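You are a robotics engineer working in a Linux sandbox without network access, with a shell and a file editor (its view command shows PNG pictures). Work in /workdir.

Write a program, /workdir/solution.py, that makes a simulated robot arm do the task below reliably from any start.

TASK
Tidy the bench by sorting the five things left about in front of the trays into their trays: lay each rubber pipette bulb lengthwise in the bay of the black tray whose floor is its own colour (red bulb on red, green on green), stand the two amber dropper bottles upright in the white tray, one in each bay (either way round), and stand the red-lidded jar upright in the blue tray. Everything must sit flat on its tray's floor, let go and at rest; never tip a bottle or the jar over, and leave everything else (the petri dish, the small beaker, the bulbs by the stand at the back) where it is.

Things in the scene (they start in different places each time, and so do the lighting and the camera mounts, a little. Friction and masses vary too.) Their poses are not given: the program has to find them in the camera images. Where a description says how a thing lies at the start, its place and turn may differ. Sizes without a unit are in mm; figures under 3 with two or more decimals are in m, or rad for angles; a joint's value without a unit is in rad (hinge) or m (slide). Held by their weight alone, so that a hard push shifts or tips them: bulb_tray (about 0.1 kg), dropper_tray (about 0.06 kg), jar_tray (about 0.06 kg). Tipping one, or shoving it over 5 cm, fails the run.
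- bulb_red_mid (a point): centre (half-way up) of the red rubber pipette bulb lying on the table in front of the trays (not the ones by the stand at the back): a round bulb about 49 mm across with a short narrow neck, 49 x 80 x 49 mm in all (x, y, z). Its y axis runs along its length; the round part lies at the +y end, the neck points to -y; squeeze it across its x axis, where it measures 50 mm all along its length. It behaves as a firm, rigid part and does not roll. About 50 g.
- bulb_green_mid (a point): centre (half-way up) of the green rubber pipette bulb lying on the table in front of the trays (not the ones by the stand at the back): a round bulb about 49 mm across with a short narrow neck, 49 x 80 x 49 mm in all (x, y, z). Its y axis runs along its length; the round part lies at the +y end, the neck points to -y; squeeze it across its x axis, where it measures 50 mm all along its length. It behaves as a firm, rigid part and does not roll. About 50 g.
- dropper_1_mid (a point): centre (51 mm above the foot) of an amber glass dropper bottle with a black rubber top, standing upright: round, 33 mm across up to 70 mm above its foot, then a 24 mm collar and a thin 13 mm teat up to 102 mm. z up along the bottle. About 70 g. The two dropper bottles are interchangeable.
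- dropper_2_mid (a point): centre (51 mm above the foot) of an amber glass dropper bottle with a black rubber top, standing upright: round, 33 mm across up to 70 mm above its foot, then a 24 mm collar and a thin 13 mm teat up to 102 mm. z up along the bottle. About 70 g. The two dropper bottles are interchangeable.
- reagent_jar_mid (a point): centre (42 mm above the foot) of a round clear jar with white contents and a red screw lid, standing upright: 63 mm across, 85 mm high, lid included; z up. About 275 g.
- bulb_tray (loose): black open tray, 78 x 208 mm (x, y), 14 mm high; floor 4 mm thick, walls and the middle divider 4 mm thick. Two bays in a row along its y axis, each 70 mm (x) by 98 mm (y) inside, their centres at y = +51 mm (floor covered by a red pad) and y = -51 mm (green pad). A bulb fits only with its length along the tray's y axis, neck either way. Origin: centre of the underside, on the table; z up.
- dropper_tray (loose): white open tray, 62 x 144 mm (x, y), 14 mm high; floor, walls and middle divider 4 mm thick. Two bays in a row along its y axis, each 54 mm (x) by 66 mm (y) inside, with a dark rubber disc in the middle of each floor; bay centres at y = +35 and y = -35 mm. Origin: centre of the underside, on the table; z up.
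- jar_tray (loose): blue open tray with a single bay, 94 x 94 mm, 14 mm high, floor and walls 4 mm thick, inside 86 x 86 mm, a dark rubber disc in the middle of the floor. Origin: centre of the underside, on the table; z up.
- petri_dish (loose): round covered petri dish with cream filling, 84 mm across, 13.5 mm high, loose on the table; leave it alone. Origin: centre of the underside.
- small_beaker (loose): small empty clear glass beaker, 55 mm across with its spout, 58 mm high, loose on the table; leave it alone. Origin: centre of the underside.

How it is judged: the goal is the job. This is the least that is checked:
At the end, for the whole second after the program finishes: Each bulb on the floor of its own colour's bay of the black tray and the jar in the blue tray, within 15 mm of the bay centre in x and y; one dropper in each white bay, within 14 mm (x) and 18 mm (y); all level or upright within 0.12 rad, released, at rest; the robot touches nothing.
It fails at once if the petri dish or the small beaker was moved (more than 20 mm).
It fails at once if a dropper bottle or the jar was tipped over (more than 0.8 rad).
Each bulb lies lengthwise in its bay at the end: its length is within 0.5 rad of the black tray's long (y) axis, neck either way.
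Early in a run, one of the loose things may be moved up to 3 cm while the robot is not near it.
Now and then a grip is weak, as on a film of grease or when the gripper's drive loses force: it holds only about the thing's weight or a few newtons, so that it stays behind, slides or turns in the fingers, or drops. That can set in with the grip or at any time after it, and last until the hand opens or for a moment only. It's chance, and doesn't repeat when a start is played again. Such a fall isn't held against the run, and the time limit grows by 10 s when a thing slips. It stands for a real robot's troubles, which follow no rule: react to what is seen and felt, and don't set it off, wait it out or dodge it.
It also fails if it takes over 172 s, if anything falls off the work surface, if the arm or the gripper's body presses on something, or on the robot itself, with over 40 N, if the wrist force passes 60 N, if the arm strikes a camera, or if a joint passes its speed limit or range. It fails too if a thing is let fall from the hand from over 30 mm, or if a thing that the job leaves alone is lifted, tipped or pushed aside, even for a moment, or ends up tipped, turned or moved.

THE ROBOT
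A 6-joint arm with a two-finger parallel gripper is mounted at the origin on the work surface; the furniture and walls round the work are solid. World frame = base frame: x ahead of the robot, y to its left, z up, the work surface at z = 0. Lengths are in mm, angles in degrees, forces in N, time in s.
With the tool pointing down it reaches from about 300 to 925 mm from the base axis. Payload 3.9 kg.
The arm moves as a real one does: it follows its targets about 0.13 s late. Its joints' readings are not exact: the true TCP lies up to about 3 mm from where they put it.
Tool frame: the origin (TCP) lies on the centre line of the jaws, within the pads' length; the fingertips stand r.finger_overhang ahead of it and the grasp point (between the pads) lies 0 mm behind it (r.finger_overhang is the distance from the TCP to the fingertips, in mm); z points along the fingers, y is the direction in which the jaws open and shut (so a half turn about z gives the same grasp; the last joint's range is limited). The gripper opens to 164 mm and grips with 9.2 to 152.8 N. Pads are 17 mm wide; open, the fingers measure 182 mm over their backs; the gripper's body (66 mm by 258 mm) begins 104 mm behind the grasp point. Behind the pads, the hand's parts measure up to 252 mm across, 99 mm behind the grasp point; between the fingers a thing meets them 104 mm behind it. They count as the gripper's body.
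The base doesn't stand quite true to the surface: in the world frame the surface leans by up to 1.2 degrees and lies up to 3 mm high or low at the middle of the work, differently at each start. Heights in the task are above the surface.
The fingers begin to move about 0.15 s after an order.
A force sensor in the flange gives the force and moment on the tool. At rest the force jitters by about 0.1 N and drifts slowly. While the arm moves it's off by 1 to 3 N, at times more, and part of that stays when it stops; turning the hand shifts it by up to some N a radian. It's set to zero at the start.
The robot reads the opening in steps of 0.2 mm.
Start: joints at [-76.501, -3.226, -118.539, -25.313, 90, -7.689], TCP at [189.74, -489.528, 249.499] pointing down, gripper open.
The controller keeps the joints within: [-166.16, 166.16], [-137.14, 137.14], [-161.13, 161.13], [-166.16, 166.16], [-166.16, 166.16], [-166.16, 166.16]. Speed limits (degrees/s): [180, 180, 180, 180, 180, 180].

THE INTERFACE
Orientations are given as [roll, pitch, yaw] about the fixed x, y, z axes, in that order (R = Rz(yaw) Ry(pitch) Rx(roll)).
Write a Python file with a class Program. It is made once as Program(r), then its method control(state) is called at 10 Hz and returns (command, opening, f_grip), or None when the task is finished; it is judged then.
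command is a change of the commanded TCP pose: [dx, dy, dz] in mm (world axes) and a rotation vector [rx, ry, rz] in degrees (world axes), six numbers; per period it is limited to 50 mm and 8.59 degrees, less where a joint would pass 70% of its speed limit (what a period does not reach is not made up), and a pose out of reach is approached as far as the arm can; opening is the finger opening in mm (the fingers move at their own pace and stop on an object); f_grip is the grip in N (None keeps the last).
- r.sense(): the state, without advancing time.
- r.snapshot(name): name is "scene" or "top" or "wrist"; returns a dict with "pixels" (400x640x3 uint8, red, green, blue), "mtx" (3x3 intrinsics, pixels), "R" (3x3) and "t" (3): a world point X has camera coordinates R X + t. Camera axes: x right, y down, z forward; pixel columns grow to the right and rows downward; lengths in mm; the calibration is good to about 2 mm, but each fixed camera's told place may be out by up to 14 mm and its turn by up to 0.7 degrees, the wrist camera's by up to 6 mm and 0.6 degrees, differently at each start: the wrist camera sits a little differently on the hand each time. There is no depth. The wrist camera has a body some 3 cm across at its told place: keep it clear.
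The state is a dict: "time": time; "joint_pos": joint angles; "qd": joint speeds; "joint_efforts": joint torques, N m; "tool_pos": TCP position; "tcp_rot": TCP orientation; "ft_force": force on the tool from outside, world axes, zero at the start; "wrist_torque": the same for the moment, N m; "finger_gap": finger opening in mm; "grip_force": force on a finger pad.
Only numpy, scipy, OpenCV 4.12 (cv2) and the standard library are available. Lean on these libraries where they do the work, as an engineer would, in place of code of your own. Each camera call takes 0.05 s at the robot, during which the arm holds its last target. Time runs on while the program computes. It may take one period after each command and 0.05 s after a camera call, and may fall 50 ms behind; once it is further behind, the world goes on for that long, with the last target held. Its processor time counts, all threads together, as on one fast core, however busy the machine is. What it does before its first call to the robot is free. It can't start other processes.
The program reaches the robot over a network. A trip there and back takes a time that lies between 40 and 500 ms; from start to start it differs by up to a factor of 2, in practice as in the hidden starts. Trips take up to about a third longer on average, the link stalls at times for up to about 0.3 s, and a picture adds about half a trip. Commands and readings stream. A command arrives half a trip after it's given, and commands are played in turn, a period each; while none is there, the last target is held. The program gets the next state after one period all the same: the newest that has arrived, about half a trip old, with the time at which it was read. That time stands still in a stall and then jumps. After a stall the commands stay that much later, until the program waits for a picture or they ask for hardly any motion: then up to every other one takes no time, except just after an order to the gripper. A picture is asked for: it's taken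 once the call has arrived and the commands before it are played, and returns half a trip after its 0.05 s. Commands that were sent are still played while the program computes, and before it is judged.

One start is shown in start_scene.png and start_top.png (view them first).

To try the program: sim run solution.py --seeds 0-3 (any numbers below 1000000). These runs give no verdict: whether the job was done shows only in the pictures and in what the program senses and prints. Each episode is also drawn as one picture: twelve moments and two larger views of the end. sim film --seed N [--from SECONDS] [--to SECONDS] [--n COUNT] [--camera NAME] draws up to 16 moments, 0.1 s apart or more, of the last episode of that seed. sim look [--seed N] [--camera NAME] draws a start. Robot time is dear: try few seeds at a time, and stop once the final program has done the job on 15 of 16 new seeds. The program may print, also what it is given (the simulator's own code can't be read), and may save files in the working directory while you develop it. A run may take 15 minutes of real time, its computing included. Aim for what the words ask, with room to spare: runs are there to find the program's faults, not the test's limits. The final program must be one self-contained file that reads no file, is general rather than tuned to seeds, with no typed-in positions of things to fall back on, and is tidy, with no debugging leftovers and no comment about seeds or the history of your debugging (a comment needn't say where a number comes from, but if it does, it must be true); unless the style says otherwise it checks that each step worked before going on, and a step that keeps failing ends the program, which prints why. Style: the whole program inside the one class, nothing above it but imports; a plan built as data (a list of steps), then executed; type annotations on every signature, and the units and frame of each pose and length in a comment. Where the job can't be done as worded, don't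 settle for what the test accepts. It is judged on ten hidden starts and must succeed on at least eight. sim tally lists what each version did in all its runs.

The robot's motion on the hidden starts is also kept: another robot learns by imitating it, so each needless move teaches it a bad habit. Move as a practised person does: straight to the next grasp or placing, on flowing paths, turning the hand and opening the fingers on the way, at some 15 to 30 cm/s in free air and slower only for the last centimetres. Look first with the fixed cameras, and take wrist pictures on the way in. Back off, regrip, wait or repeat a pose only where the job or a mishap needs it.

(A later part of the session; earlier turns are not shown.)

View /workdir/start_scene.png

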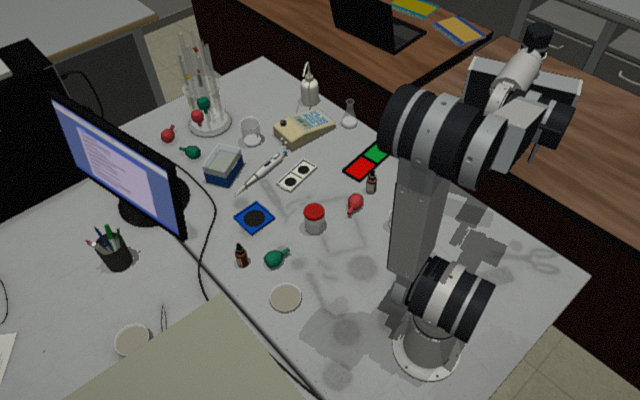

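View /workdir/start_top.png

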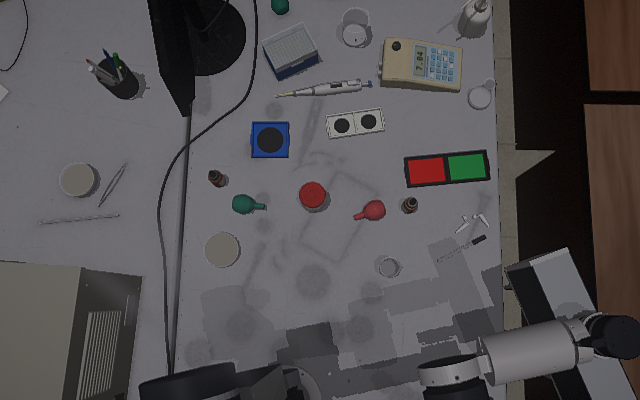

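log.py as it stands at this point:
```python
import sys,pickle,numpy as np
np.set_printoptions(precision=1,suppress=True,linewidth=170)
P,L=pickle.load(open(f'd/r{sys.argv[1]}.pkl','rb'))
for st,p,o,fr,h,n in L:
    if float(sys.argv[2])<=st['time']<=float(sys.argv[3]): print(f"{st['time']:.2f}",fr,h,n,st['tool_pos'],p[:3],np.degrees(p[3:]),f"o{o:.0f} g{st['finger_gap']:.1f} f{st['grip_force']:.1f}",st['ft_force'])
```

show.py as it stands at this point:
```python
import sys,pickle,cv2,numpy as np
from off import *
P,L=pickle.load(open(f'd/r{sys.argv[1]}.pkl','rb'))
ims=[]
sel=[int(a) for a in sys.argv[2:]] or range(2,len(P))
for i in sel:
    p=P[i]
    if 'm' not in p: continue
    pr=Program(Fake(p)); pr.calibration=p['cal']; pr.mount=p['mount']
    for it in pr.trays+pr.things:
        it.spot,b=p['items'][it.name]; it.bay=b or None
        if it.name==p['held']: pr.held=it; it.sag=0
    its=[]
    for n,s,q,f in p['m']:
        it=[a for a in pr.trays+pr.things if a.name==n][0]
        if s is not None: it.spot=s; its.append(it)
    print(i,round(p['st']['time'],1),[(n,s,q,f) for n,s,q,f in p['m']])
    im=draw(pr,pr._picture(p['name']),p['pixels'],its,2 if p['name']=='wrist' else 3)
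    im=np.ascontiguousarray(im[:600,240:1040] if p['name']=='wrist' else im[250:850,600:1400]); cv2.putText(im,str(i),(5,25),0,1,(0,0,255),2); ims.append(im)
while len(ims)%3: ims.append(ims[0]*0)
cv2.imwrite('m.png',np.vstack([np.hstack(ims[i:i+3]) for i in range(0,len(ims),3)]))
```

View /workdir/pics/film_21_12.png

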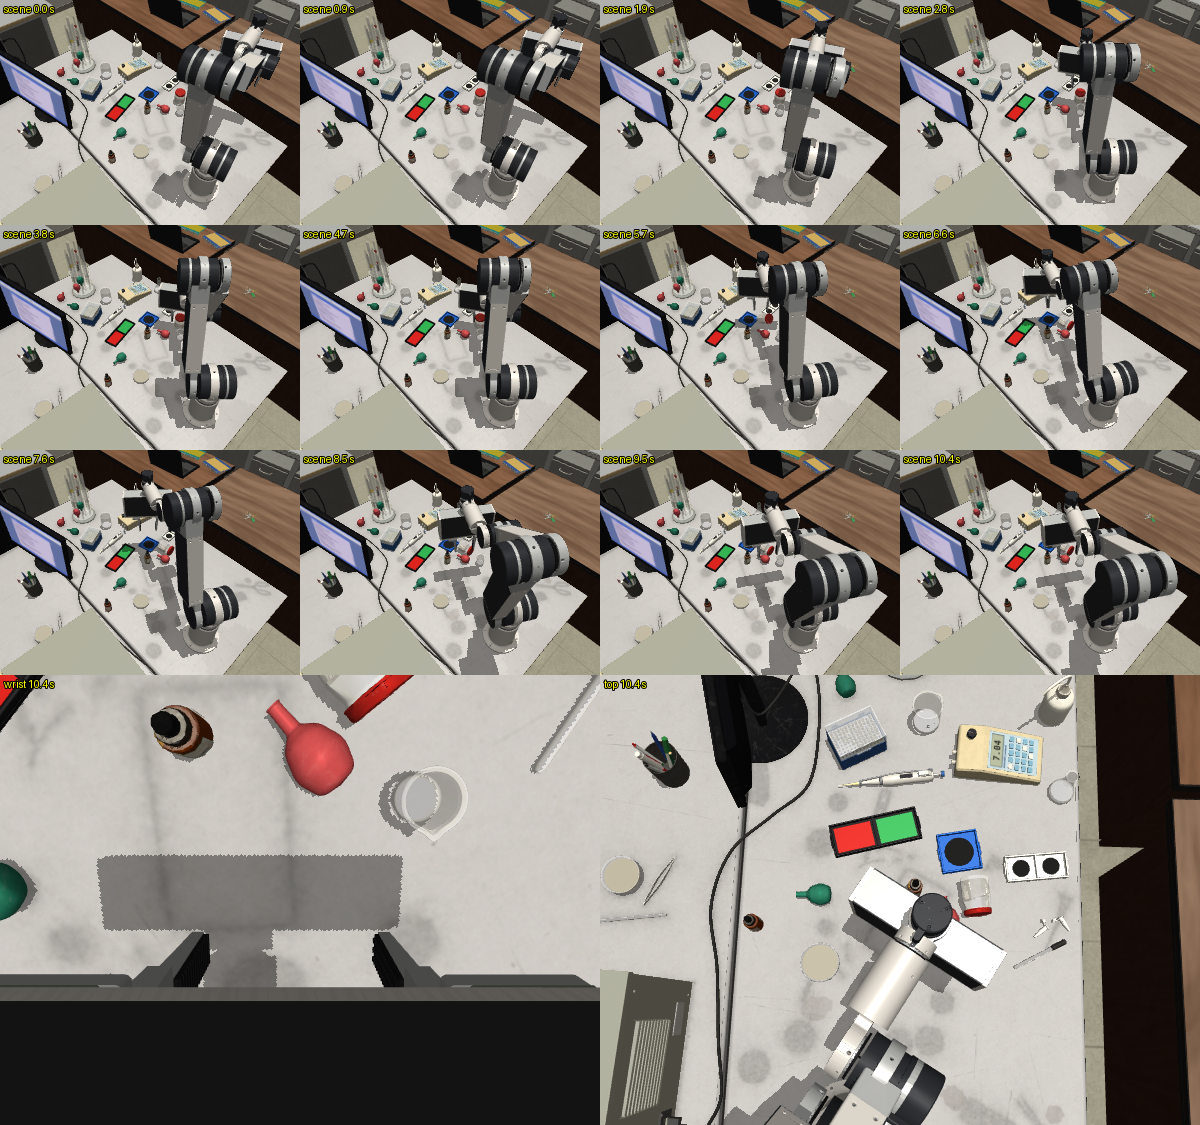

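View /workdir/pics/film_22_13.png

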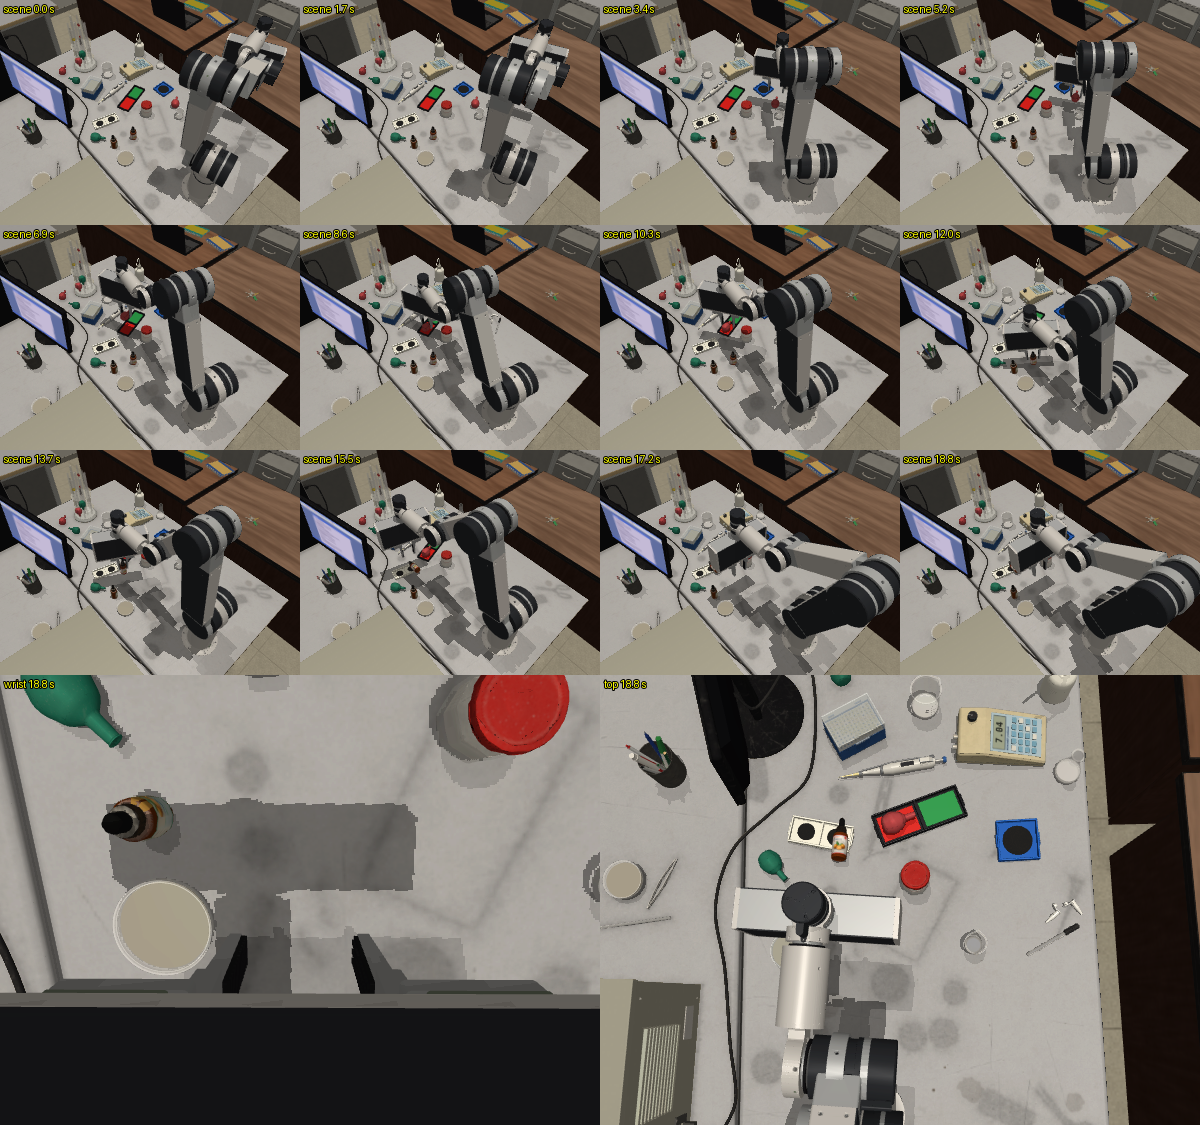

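```bash
cd /workdir; inj(){ (cat solution.py wrap.txt; echo "FAULTS=$2"; cat inj.txt) > inj.py; sim run inj.py --seeds $1; }
inj 12 "dict(red=(9,11),green=(12,14),jar=(1,2),dropper=(1,2))"; inj 13 "dict(dropper=(1,3),jar=(1,4),red=(22,24),green=(15,17))"
```

```text
seed 12: stopped at 39.30 s: the force at the wrist passed 60 N (39.3 s, 0.46 s of it while the program computed)
  peaks (forces smoothed over 0.04 s; joint_speed as a share of its limit): {'wrist_N': 60.51, 'joint_speed': 0.49}
  printed:
    tag 92803
    inject jar 4.1667
    inject dropper 2 10.6083
    At 11.1 s the dropper 2 slipped in the fingers.
    inject red bulb 22.4333
    At 22.9 s the red bulb slipped in the fingers.
    inject green bulb 35.2167
    At 35.8 s the green bulb slipped in the fingers.
    At 37.1 s the green bulb slipped in the fingers.
seed 12 drawn, picture: /workdir/pics/film_23_12.png
1 run
seed 13: ran (65.23 s, 0.58 s of it while the program computed)
  peaks (forces smoothed over 0.04 s; joint_speed as a share of its limit): {'wrist_N': 25.61, 'joint_speed': 0.48}
  printed:
    tag 79930
    inject red bulb 7.1417
    inject dropper 2 11.725
    At 12.3 s the dropper 2 slipped in the fingers.
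    inject green bulb 26.0667
    At 27.1 s the green bulb slipped in the fingers.
    inject jar 31.4
    At 32.0 s the jar slipped in the fingers.
    At 52.4 s the dropper 2 is not where it was.
    Done: all five things have been seen in their bays.
    touch [6.5, -2.7, 4.4, -0.8, -1.6] pics 27 tips 2 furn 84 4 bench [-0.4 -0.3  0.7]
    red bulb [7.3 2.5] 0.95 dropper 1 [-0.9 -2.7] 0.86 jar [ 1.8 -1.4] 0.98 green bulb [ 1.3 -0.2] 0.85 dropper 2 [-1.9 -1.6] 0.84
seed 13 drawn, picture: /workdir/pics/film_24_13.png
1 run
```

```bash
cd /workdir; sim film --seed 12 --from 35 --to 39.3 --n 16 --camera wrist; python3 log.py 79930 7 9;  python3 log.py 79930 11.5 19; python3 show.py 79930 5 6 7 8 9 20 21 22 23 24 25 26
```

View /workdir/m.png

```text
picture: /workdir/pics/part_0_12.png
7.03 _set_down red bulb 4 [647.6 -83.7 119.5] [646.6 -83.1  49.2] [-70.5] o0 g49.0 f12.0 [ 0.9 -0.4 -1.4]
7.14 _set_down red bulb 4 [648.  -83.7 112.8] [646.6 -83.1  43.1] [-70.5] o0 g49.0 f12.0 [1.1 0.2 2.6]
7.24 _set_down red bulb 4 [647.8 -83.7  97.7] [646.6 -83.1  40.4] [-70.5] o0 g49.0 f12.0 [0.2 1.  2. ]
7.35 _set_down red bulb 4 [647.2 -83.5  77.2] [646.6 -83.1  39.1] [-70.5] o0 g49.0 f12.0 [ 0.5 -0.4 -0.1]
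7.43 _set_down red bulb 4 [646.8 -83.5  63.5] [646.6 -83.1  38.3] [-70.5] o0 g51.2 f0.0 [-0.3  0.2 -0.2]
7.54 _set_down red bulb 4 [646.6 -83.4  50.9] [646.6 -83.1  37.5] [-70.5] o0 g51.9 f0.0 [0.5 0.3 0.1]
7.63 _set_down red bulb 4 [646.6 -83.5  44.8] [646.6 -83.1  36.7] [-70.5] o0 g52.1 f0.0 [ 0.2  0.4 -0. ]
7.74 _set_down None 4 [647.3 -83.6  42.1] [646.6 -83.1  41.6] [-70.5] o64 g49.0 f12.0 [-1.2  1.5 13.2]
7.84 _set_down None 4 [648.5 -83.8  42. ] [646.6 -83.1  41.6] [-70.5] o64 g49.0 f12.0 [-3.7  2.7 18.9]
7.93 _set_down None 4 [649.1 -84.   41.8] [646.6 -83.1  41.6] [-70.5] o64 g49.3 f12.1 [-7.2  2.3 25. ]
8.04 _set_down None 4 [649.4 -84.1  41.3] [646.6 -83.1  41.6] [-70.5] o64 g49.3 f12.0 [-7.1  1.5 24.7]
8.14 _set_down None 4 [649.2 -84.1  41.2] [646.6 -83.1  41.6] [-70.5] o64 g49.0 f12.0 [ 2.6 -0.8  7.3]
8.25 _reach None 4 [647.1 -83.6  41.1] [646.6 -83.1  45.7] [-70.5] o64 g56.2 f0.0 [ 0.2  0.3 -0.3]
8.34 _reach None 4 [646.8 -83.5  41.4] [646.6 -83.1  58. ] [-70.5] o64 g62.9 f0.0 [0.7 0.5 0. ]
8.43 _reach None 4 [646.7 -83.5  41.6] [642.7 -80.6  78.5] [-69.8] o64 g63.8 f0.0 [1.  0.6 0.3]
8.54 _reach None 4 [646.7 -83.5  41.7] [630.8 -73.2 103.2] [-68.] o55 g64.0 f0.0 [1.2 0.2 0.1]
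8.64 _reach None 4 [646.3 -83.4  42.7] [611.1 -61.  123.7] [-64.9] o55 g64.0 f0.0 [ 1.2  0.4 -0.4]
8.75 _reach None 4 [645.2 -83.1  48.2] [587.4 -46.2 136.1] [-61.2] o55 g64.0 f0.0 [ 0.1 -0.2 -1.3]
8.84 _reach None 4 [644.4 -82.7  60.5] [563.7 -31.5 140.2] [-57.5] o55 g64.0 f0.0 [ 0.8 -0.1 -1.4]
8.94 _reach None 4 [640.4 -79.8  81.2] [540.  -16.8 140.2] [-53.7] o55 g64.0 f0.0 [ 1.5 -0.6 -1.5]
11.55 _carry dropper 2 5 [432.7  47.9  47.3] [432.5  48.2  50.7] [-37.] o0 g31.9 f12.0 [-0.3 -1.   1.4]
11.65 _carry dropper 2 5 [432.7  47.9  47.3] [432.5  48.2  62.9] [-37.] o0 g31.9 f12.0 [-0.5 -0.8  2.3]
11.72 _carry dropper 2 5 [432.7  47.9  47.3] [432.5  48.2  83.2] [-37.] o0 g31.9 f12.0 [-0.5 -0.6  2.8]
11.82 _carry dropper 2 5 [432.7  47.8  47.3] [432.5  48.2 103.4] [-37.] o0 g31.9 f12.0 [ 1.1 -1.6 -0.8]
11.96 _carry dropper 2 5 [431.   47.9  51.2] [436.8  48.5 115.6] [-36.5] o0 g33.9 f0.0 [ 0.5 -2.2 -1.7]
12.04 _carry dropper 2 5 [431.1  47.8  59.9] [449.8  49.5 119.6] [-35.] o0 g34.7 f0.0 [ 0.6 -2.3 -3. ]
12.14 _carry dropper 2 5 [431.6  47.8  76.7] [471.5  51.2 119.6] [-32.5] o0 g34.9 f0.0 [ 0.7 -1.6 -0.9]
12.24 _carry dropper 2 5 [432.6  47.8  95.5] [497.4  53.2 119.6] [-29.5] o0 g32.5 f0.0 [-0.3 -1.1  1.1]
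12.34 _recover dropper 2 5 [436.6  47.8 109.6] [513.   54.3 119.6] [-27.7] o0 g20.0 f0.0 [-0.9 -1.3  0.9]
12.46 _recover dropper 2 5 [449.9  48.6 117.7] [519.5  54.8 119.6] [-27.] o0 g3.9 f0.0 [-1.6 -1.2  1.2]
12.55 _recover None 5 [467.5  49.8 119.6] [519.5  54.8 123.1] [-27.] o55 g0.7 f0.0 [-1.  -1.6  0.9]
12.64 _recover None 5 [488.2  51.2 120.2] [519.5  54.8 130.1] [-27.] o55 g0.4 f0.0 [ 2.1 -1.8  0.2]
12.75 _recover None 5 [506.8  52.6 120. ] [519.5  54.8 137.1] [-27.] o55 g0.4 f0.0 [ 1.8 -1.2 -0.2]
12.85 _recover None 5 [515.5  53.4 120.3] [519.5  54.8 140.7] [-27.] o55 g0.4 f0.0 [ 2.1 -1.7 -0.1]
12.94 _reach None 6 [517.9  53.8 122.5] [517.5  58.3 140.7] [-26.5] o55 g2.8 f0.0 [ 1.1 -1.7 -0.7]
13.38 _reach None 6 [519.6  54.4 140.9] [511.3  68.7 140.8] [-25.2] o55 g54.2 f0.0 [ 1.3 -2.2  0.1]
13.47 _reach None 6 [519.5  54.5 140.9] [501.   86.1 140.9] [-22.9] o55 g54.9 f0.0 [ 1.2 -2.6 -0.2]
13.51 _reach None 6 [519.5  54.5 141. ] [488.6 106.9 141. ] [-20.2] o55 g54.9 f0.0 [ 1.4 -2.9 -0.1]
13.51 _reach None 6 [519.5  54.5 141. ] [476.2 127.7 141. ] [-17.5] o55 g54.9 f0.0 [ 1.4 -2.9 -0.1]
13.78 _reach None 6 [513.3  65.4 141.5] [465.9 145.1 141. ] [-15.3] o55 g54.9 f0.0 [ 0.7 -1.1 -0. ]
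13.88 _reach None 6 [511.5  68.5 141.5] [459.7 155.5 141. ] [-13.9] o55 g54.9 f0.0 [ 2.4 -4.8  0.3]
13.97 _reach None 6 [507.   76.1 141.5] [457.6 159.  141. ] [-13.5] o55 g54.9 f0.0 [ 2.3 -4.2  0.6]
14.07 _grasp None 7 [496.1  94.4 141.5] [457.7 159.  137.4] [-13.5] o55 g54.9 f0.0 [ 1.2 -2.8  1.1]
14.64 _grasp None 7 [457.9 158.2 141.4] [458.  158.9 126.8] [-13.5] o55 g54.9 f0.0 [ 1.9 -3.2 -0.6]
14.74 _grasp None 7 [457.9 158.3 141.5] [458.2 158.9 109. ] [-13.5] o55 g54.9 f0.0 [ 2.  -3.6 -0.3]
14.83 _grasp None 7 [458.1 158.4 141. ] [458.4 158.8  87.7] [-13.5] o55 g54.9 f0.0 [ 1.5 -3.4  0.7]
14.95 _grasp None 7 [458.5 158.5 135. ] [458.4 158.8  69.9] [-13.5] o55 g54.9 f0.0 [ 1.1 -2.5  2.4]
15.03 _grasp None 7 [458.9 158.6 125.3] [458.4 158.8  57.9] [-13.5] o55 g54.9 f0.0 [ 1.4 -2.6  1.7]
15.14 _grasp None 7 [459.2 158.7 106.5] [458.4 158.8  51.7] [-13.5] o55 g54.9 f0.0 [ 2.1 -2.   1.1]
15.24 _grasp None 7 [459.  158.6  87.1] [458.4 158.8  49. ] [-13.5] o55 g54.9 f0.0 [ 1.6 -2.1  0.8]
15.33 _grasp None 7 [458.6 158.6  71.8] [458.4 158.8  47.7] [-13.5] o55 g54.9 f0.0 [ 1.4 -2.6  0.1]
15.44 _grasp None 7 [458.3 158.5  59.7] [458.4 158.8  47.7] [-13.5] o0 g54.9 f0.0 [ 1.  -2.3 -0.4]
15.55 _grasp None 7 [458.3 158.5  53. ] [458.4 158.8  47.7] [-13.5] o0 g54.9 f0.0 [ 0.8 -3.   0. ]
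15.64 _grasp None 7 [458.4 158.5  50.2] [458.4 158.8  47.7] [-13.5] o0 g54.9 f0.0 [ 1.2 -3.1 -0.2]
15.75 _grasp None 7 [458.6 158.6  48.8] [458.4 158.8  47.7] [-13.5] o0 g54.9 f0.0 [ 1.7 -2.5 -0.1]
15.84 _grasp None 7 [458.5 158.6  48.5] [458.4 158.8  47.7] [-13.5] o0 g51.0 f0.0 [ 1.5 -2.4  0.2]
15.94 _grasp None 7 [458.5 158.6  48.4] [458.4 158.8  47.7] [-13.5] o0 g37.8 f0.0 [ 1.6 -2.6  0.3]
16.04 _carry dropper 1 7 [458.6 158.6  48.4] [458.4 158.8  51.8] [-13.5] o0 g31.7 f12.0 [ 1.1 -2.9  1.6]
16.14 _carry dropper 1 7 [458.5 158.6  48.3] [458.4 158.8  64. ] [-13.5] o0 g31.7 f12.0 [ 1.1 -3.   2.2]
16.23 _carry dropper 1 7 [458.6 158.6  48.4] [458.4 158.8  84.3] [-13.5] o0 g31.7 f12.0 [ 0.5 -3.3  3.4]
16.33 _carry dropper 1 7 [458.3 158.5  48.5] [458.4 158.8 108.7] [-13.5] o0 g31.7 f12.0 [ 2.2 -2.6 -1.2]
16.44 _carry dropper 1 7 [456.8 158.2  52. ] [462.5 158.1 133.1] [-12.6] o0 g31.7 f12.0 [ 1.4 -2.3 -2.5]
16.54 _carry dropper 1 7 [456.9 158.3  63.2] [475.  156.  153.4] [-10.1] o0 g31.7 f12.0 [ 1.3 -2.5 -2.6]
16.64 _carry dropper 1 7 [457.3 158.3  81.5] [495.8 152.5 165.6] [-5.8] o0 g31.7 f12.0 [ 1.6 -2.4 -1.8]
16.73 _carry dropper 1 7 [458.3 158.4 102.3] [520.7 148.2 169.7] [-0.7] o0 g31.7 f12.0 [ 1.2 -2.1 -1.6]
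16.84 _carry dropper 1 7 [463.4 157.7 127.6] [545.7 144.  169.7] [4.5] o0 g31.7 f12.0 [-0.9 -2.2 -0.4]
16.94 _carry dropper 1 7 [475.1 155.9 147.7] [570.6 139.8 169.7] [9.6] o0 g31.7 f12.0 [ 1.1 -2.6  0.8]
17.04 _carry dropper 1 7 [494.  152.9 161.7] [595.5 135.5 169.7] [14.7] o0 g31.7 f12.0 [ 0.4 -2.3 -0.2]
17.15 _carry dropper 1 7 [519.1 148.6 168.5] [616.3 132.  169.7] [19.] o0 g31.7 f12.0 [ 0.6 -2.7 -0.3]
17.23 _carry dropper 1 7 [539.4 145.1 169.7] [628.8 129.9 169.7] [21.6] o0 g31.7 f12.0 [ 1.7 -2.9  0.4]
17.34 _carry dropper 1 7 [566.1 140.4 170. ] [632.9 129.2 169.7] [22.4] o0 g31.7 f12.0 [ 3.5 -3.3 -1.3]
17.43 _set_down dropper 1 8 [588.3 136.6 169.9] [633.1 129.5 166.2] [22.4] o0 g31.7 f12.0 [ 3.1 -3.8 -0.5]
17.93 _set_down dropper 1 8 [632.4 128.9 170. ] [633.3 130.1 155.7] [22.4] o0 g31.7 f12.0 [ 2.4 -3.6 -0.6]
18.00 _set_down dropper 1 8 [632.6 128.9 170.1] [633.6 130.8 138.2] [22.4] o0 g31.7 f12.0 [ 2.2 -3.4 -0.5]
18.06 _set_down dropper 1 8 [632.7 128.9 170. ] [633.7 131.1 117.2] [22.4] o0 g31.7 f12.0 [ 2.9 -3.4  0.8]
18.23 _set_down dropper 1 8 [634.3 129.1 164.9] [633.7 131.1  96.2] [22.4] o0 g31.7 f12.0 [ 2.8 -3.3  0.3]
18.32 _set_down dropper 1 8 [633.5 129.1 158.4] [633.7 131.1  78.7] [22.4] o0 g31.7 f12.0 [ 2.4 -3.  -2. ]
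18.41 _set_down dropper 1 8 [634.4 129.4 152.4] [633.7 131.1  66.9] [22.4] o0 g31.7 f12.0 [ 3.9 -2.7  2.4]
18.51 _set_down dropper 1 8 [634.7 129.9 137. ] [633.7 131.1  60.7] [22.4] o0 g31.7 f12.0 [ 3.5 -4.1  0.3]
18.61 _set_down dropper 1 8 [634.6 130.2 117.1] [633.7 131.1  58.1] [22.4] o0 g31.7 f12.0 [ 4.  -3.5 -0.6]
18.72 _set_down dropper 1 8 [634.2 130.2  95.4] [633.7 131.1  56.7] [22.4] o0 g31.7 f12.0 [ 3.5 -3.8 -1.2]
18.80 _set_down dropper 1 8 [633.9 130.2  81.4] [633.7 131.1  55.9] [22.4] o0 g31.7 f12.0 [ 3.3 -4.1 -0.5]
18.91 _set_down dropper 1 8 [633.7 130.2  68.5] [633.7 131.1  55.1] [22.4] o0 g31.7 f12.0 [ 3.1 -3.8 -1.9]
5 13.3 [('dropper 2', array([611.75,  57.13,   0.  ]), 0.65, 1.0)]
6 14.5 [('green bulb', array([548.39, 199.44,   5.41]), 1.0, 1.0), ('dropper 1', array([458.17, 159.2 ,   0.  ]), 0.64, 1.0)]
7 17.8 [('white tray', array([624.15,  97.81,   2.87]), 0.99, 0.6), ('red bulb', array([647.35, -74.16,   0.32]), 0.77, 0.79), ('green bulb', array([548.43, 199.58,   5.38]), 0.99, 0.6), ('dropper 2', array([618.55,  66.8 ,   0.  ]), 0.51, 0.5)]
8 22.8 [('white tray', array([623.58,  98.54,   2.88]), 0.69, 0.1), ('green bulb', array([547.87, 199.9 ,   5.41]), 0.99, 1.0), ('dropper 1', array([632.31, 136.22,   1.96]), 0.77, 1.0), ('dropper 2', array([613.03,  94.17,   0.  ]), 0.42, 0.77)]
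9 27.1 [('black tray', array([ 664.26, -128.62,    0.33]), 0.97, 0.34), ('red bulb', array([654.45, -79.21,   0.31]), 0.87, 1.0), ('jar', array([ 511.92, -116.3 ,    0.  ]), 0.98, 1.0)]
20 52.4 [('white tray', array([623.52,  96.2 ,   2.87]), 0.55, 0.08), ('red bulb', array([653.92, -79.52,   0.33]), 0.78, 0.79), ('dropper 2', array([623.03,  50.52,   0.  ]), 0.45, 1.0)]
21 53.4 [('dropper 2', array([621.86,  53.78,   0.  ]), 0.53, 1.0)]
22 53.6 [('dropper 2', array([479.15,  29.64,   0.  ]), 0.52, 1.0)]
23 55.1 [('dropper 2', array([430.59,  48.63,   0.  ]), 0.84, 1.0)]
24 56.0 [('dropper 2', array([430.94,  48.93,   0.  ]), 0.85, 1.0)]
25 59.2 [('black tray', array([ 664.03, -127.53,    0.33]), 0.98, 0.42), ('white tray', array([623.89,  97.63,   2.88]), 0.99, 0.46), ('red bulb', array([653.66, -77.89,   0.31]), 0.87, 1.0), ('dropper 1', array([636.11, 129.22,   1.96]), 0.85, 1.0)]
26 63.8 [('black tray', array([ 663.11, -128.2 ,    0.33]), 0.96, 0.51), ('white tray', array([621.38,  97.29,   2.86]), 0.85, 0.23), ('blue tray', array([ 603.08, -353.82,    0.05]), 0.96, 0.36), ('red bulb', array([653.27, -79.94,   0.32]), 0.95, 1.0), ('green bulb', array([ 682.04, -170.62,    0.29]), 0.73, 1.0), ('dropper 1', array([632.05, 128.65,   1.96]), 0.86, 1.0), ('dropper 2', array([612.85,  62.17,   2.05]), 0.84, 1.0), ('jar', array([ 603.18, -355.07,   -1.52]), 0.98, 1.0)]
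```

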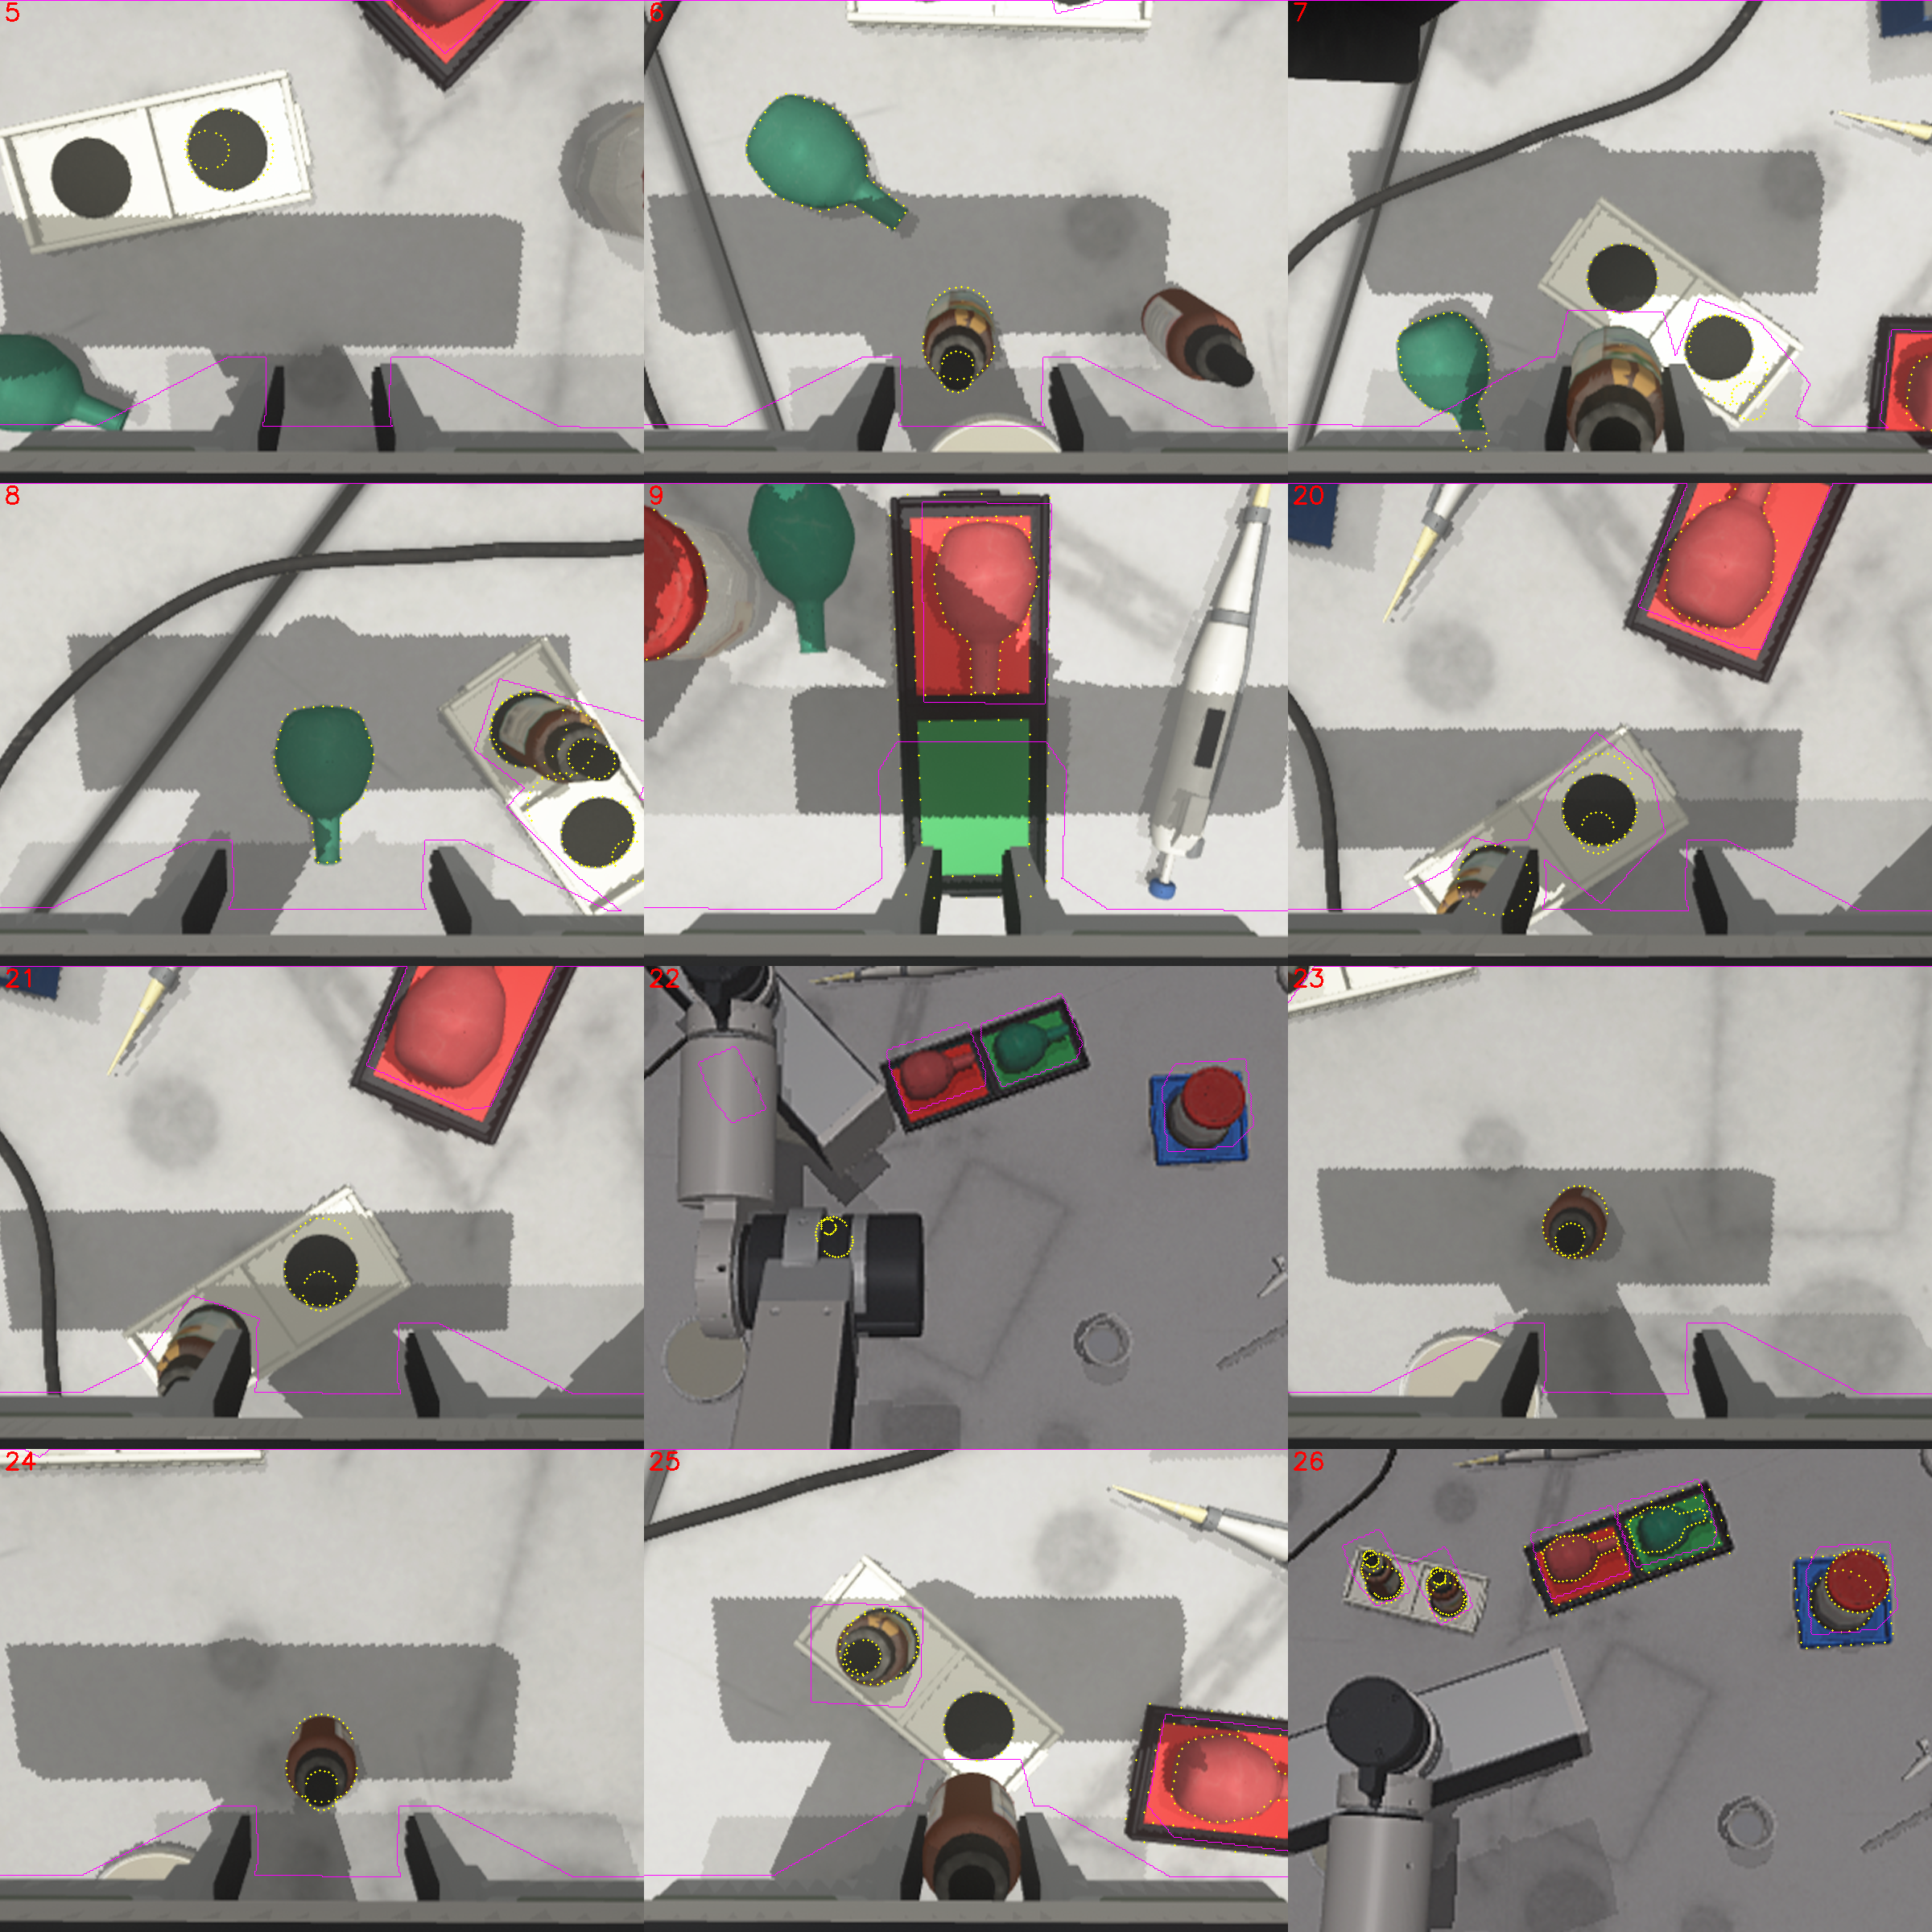

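View /workdir/pics/part_0_12.png

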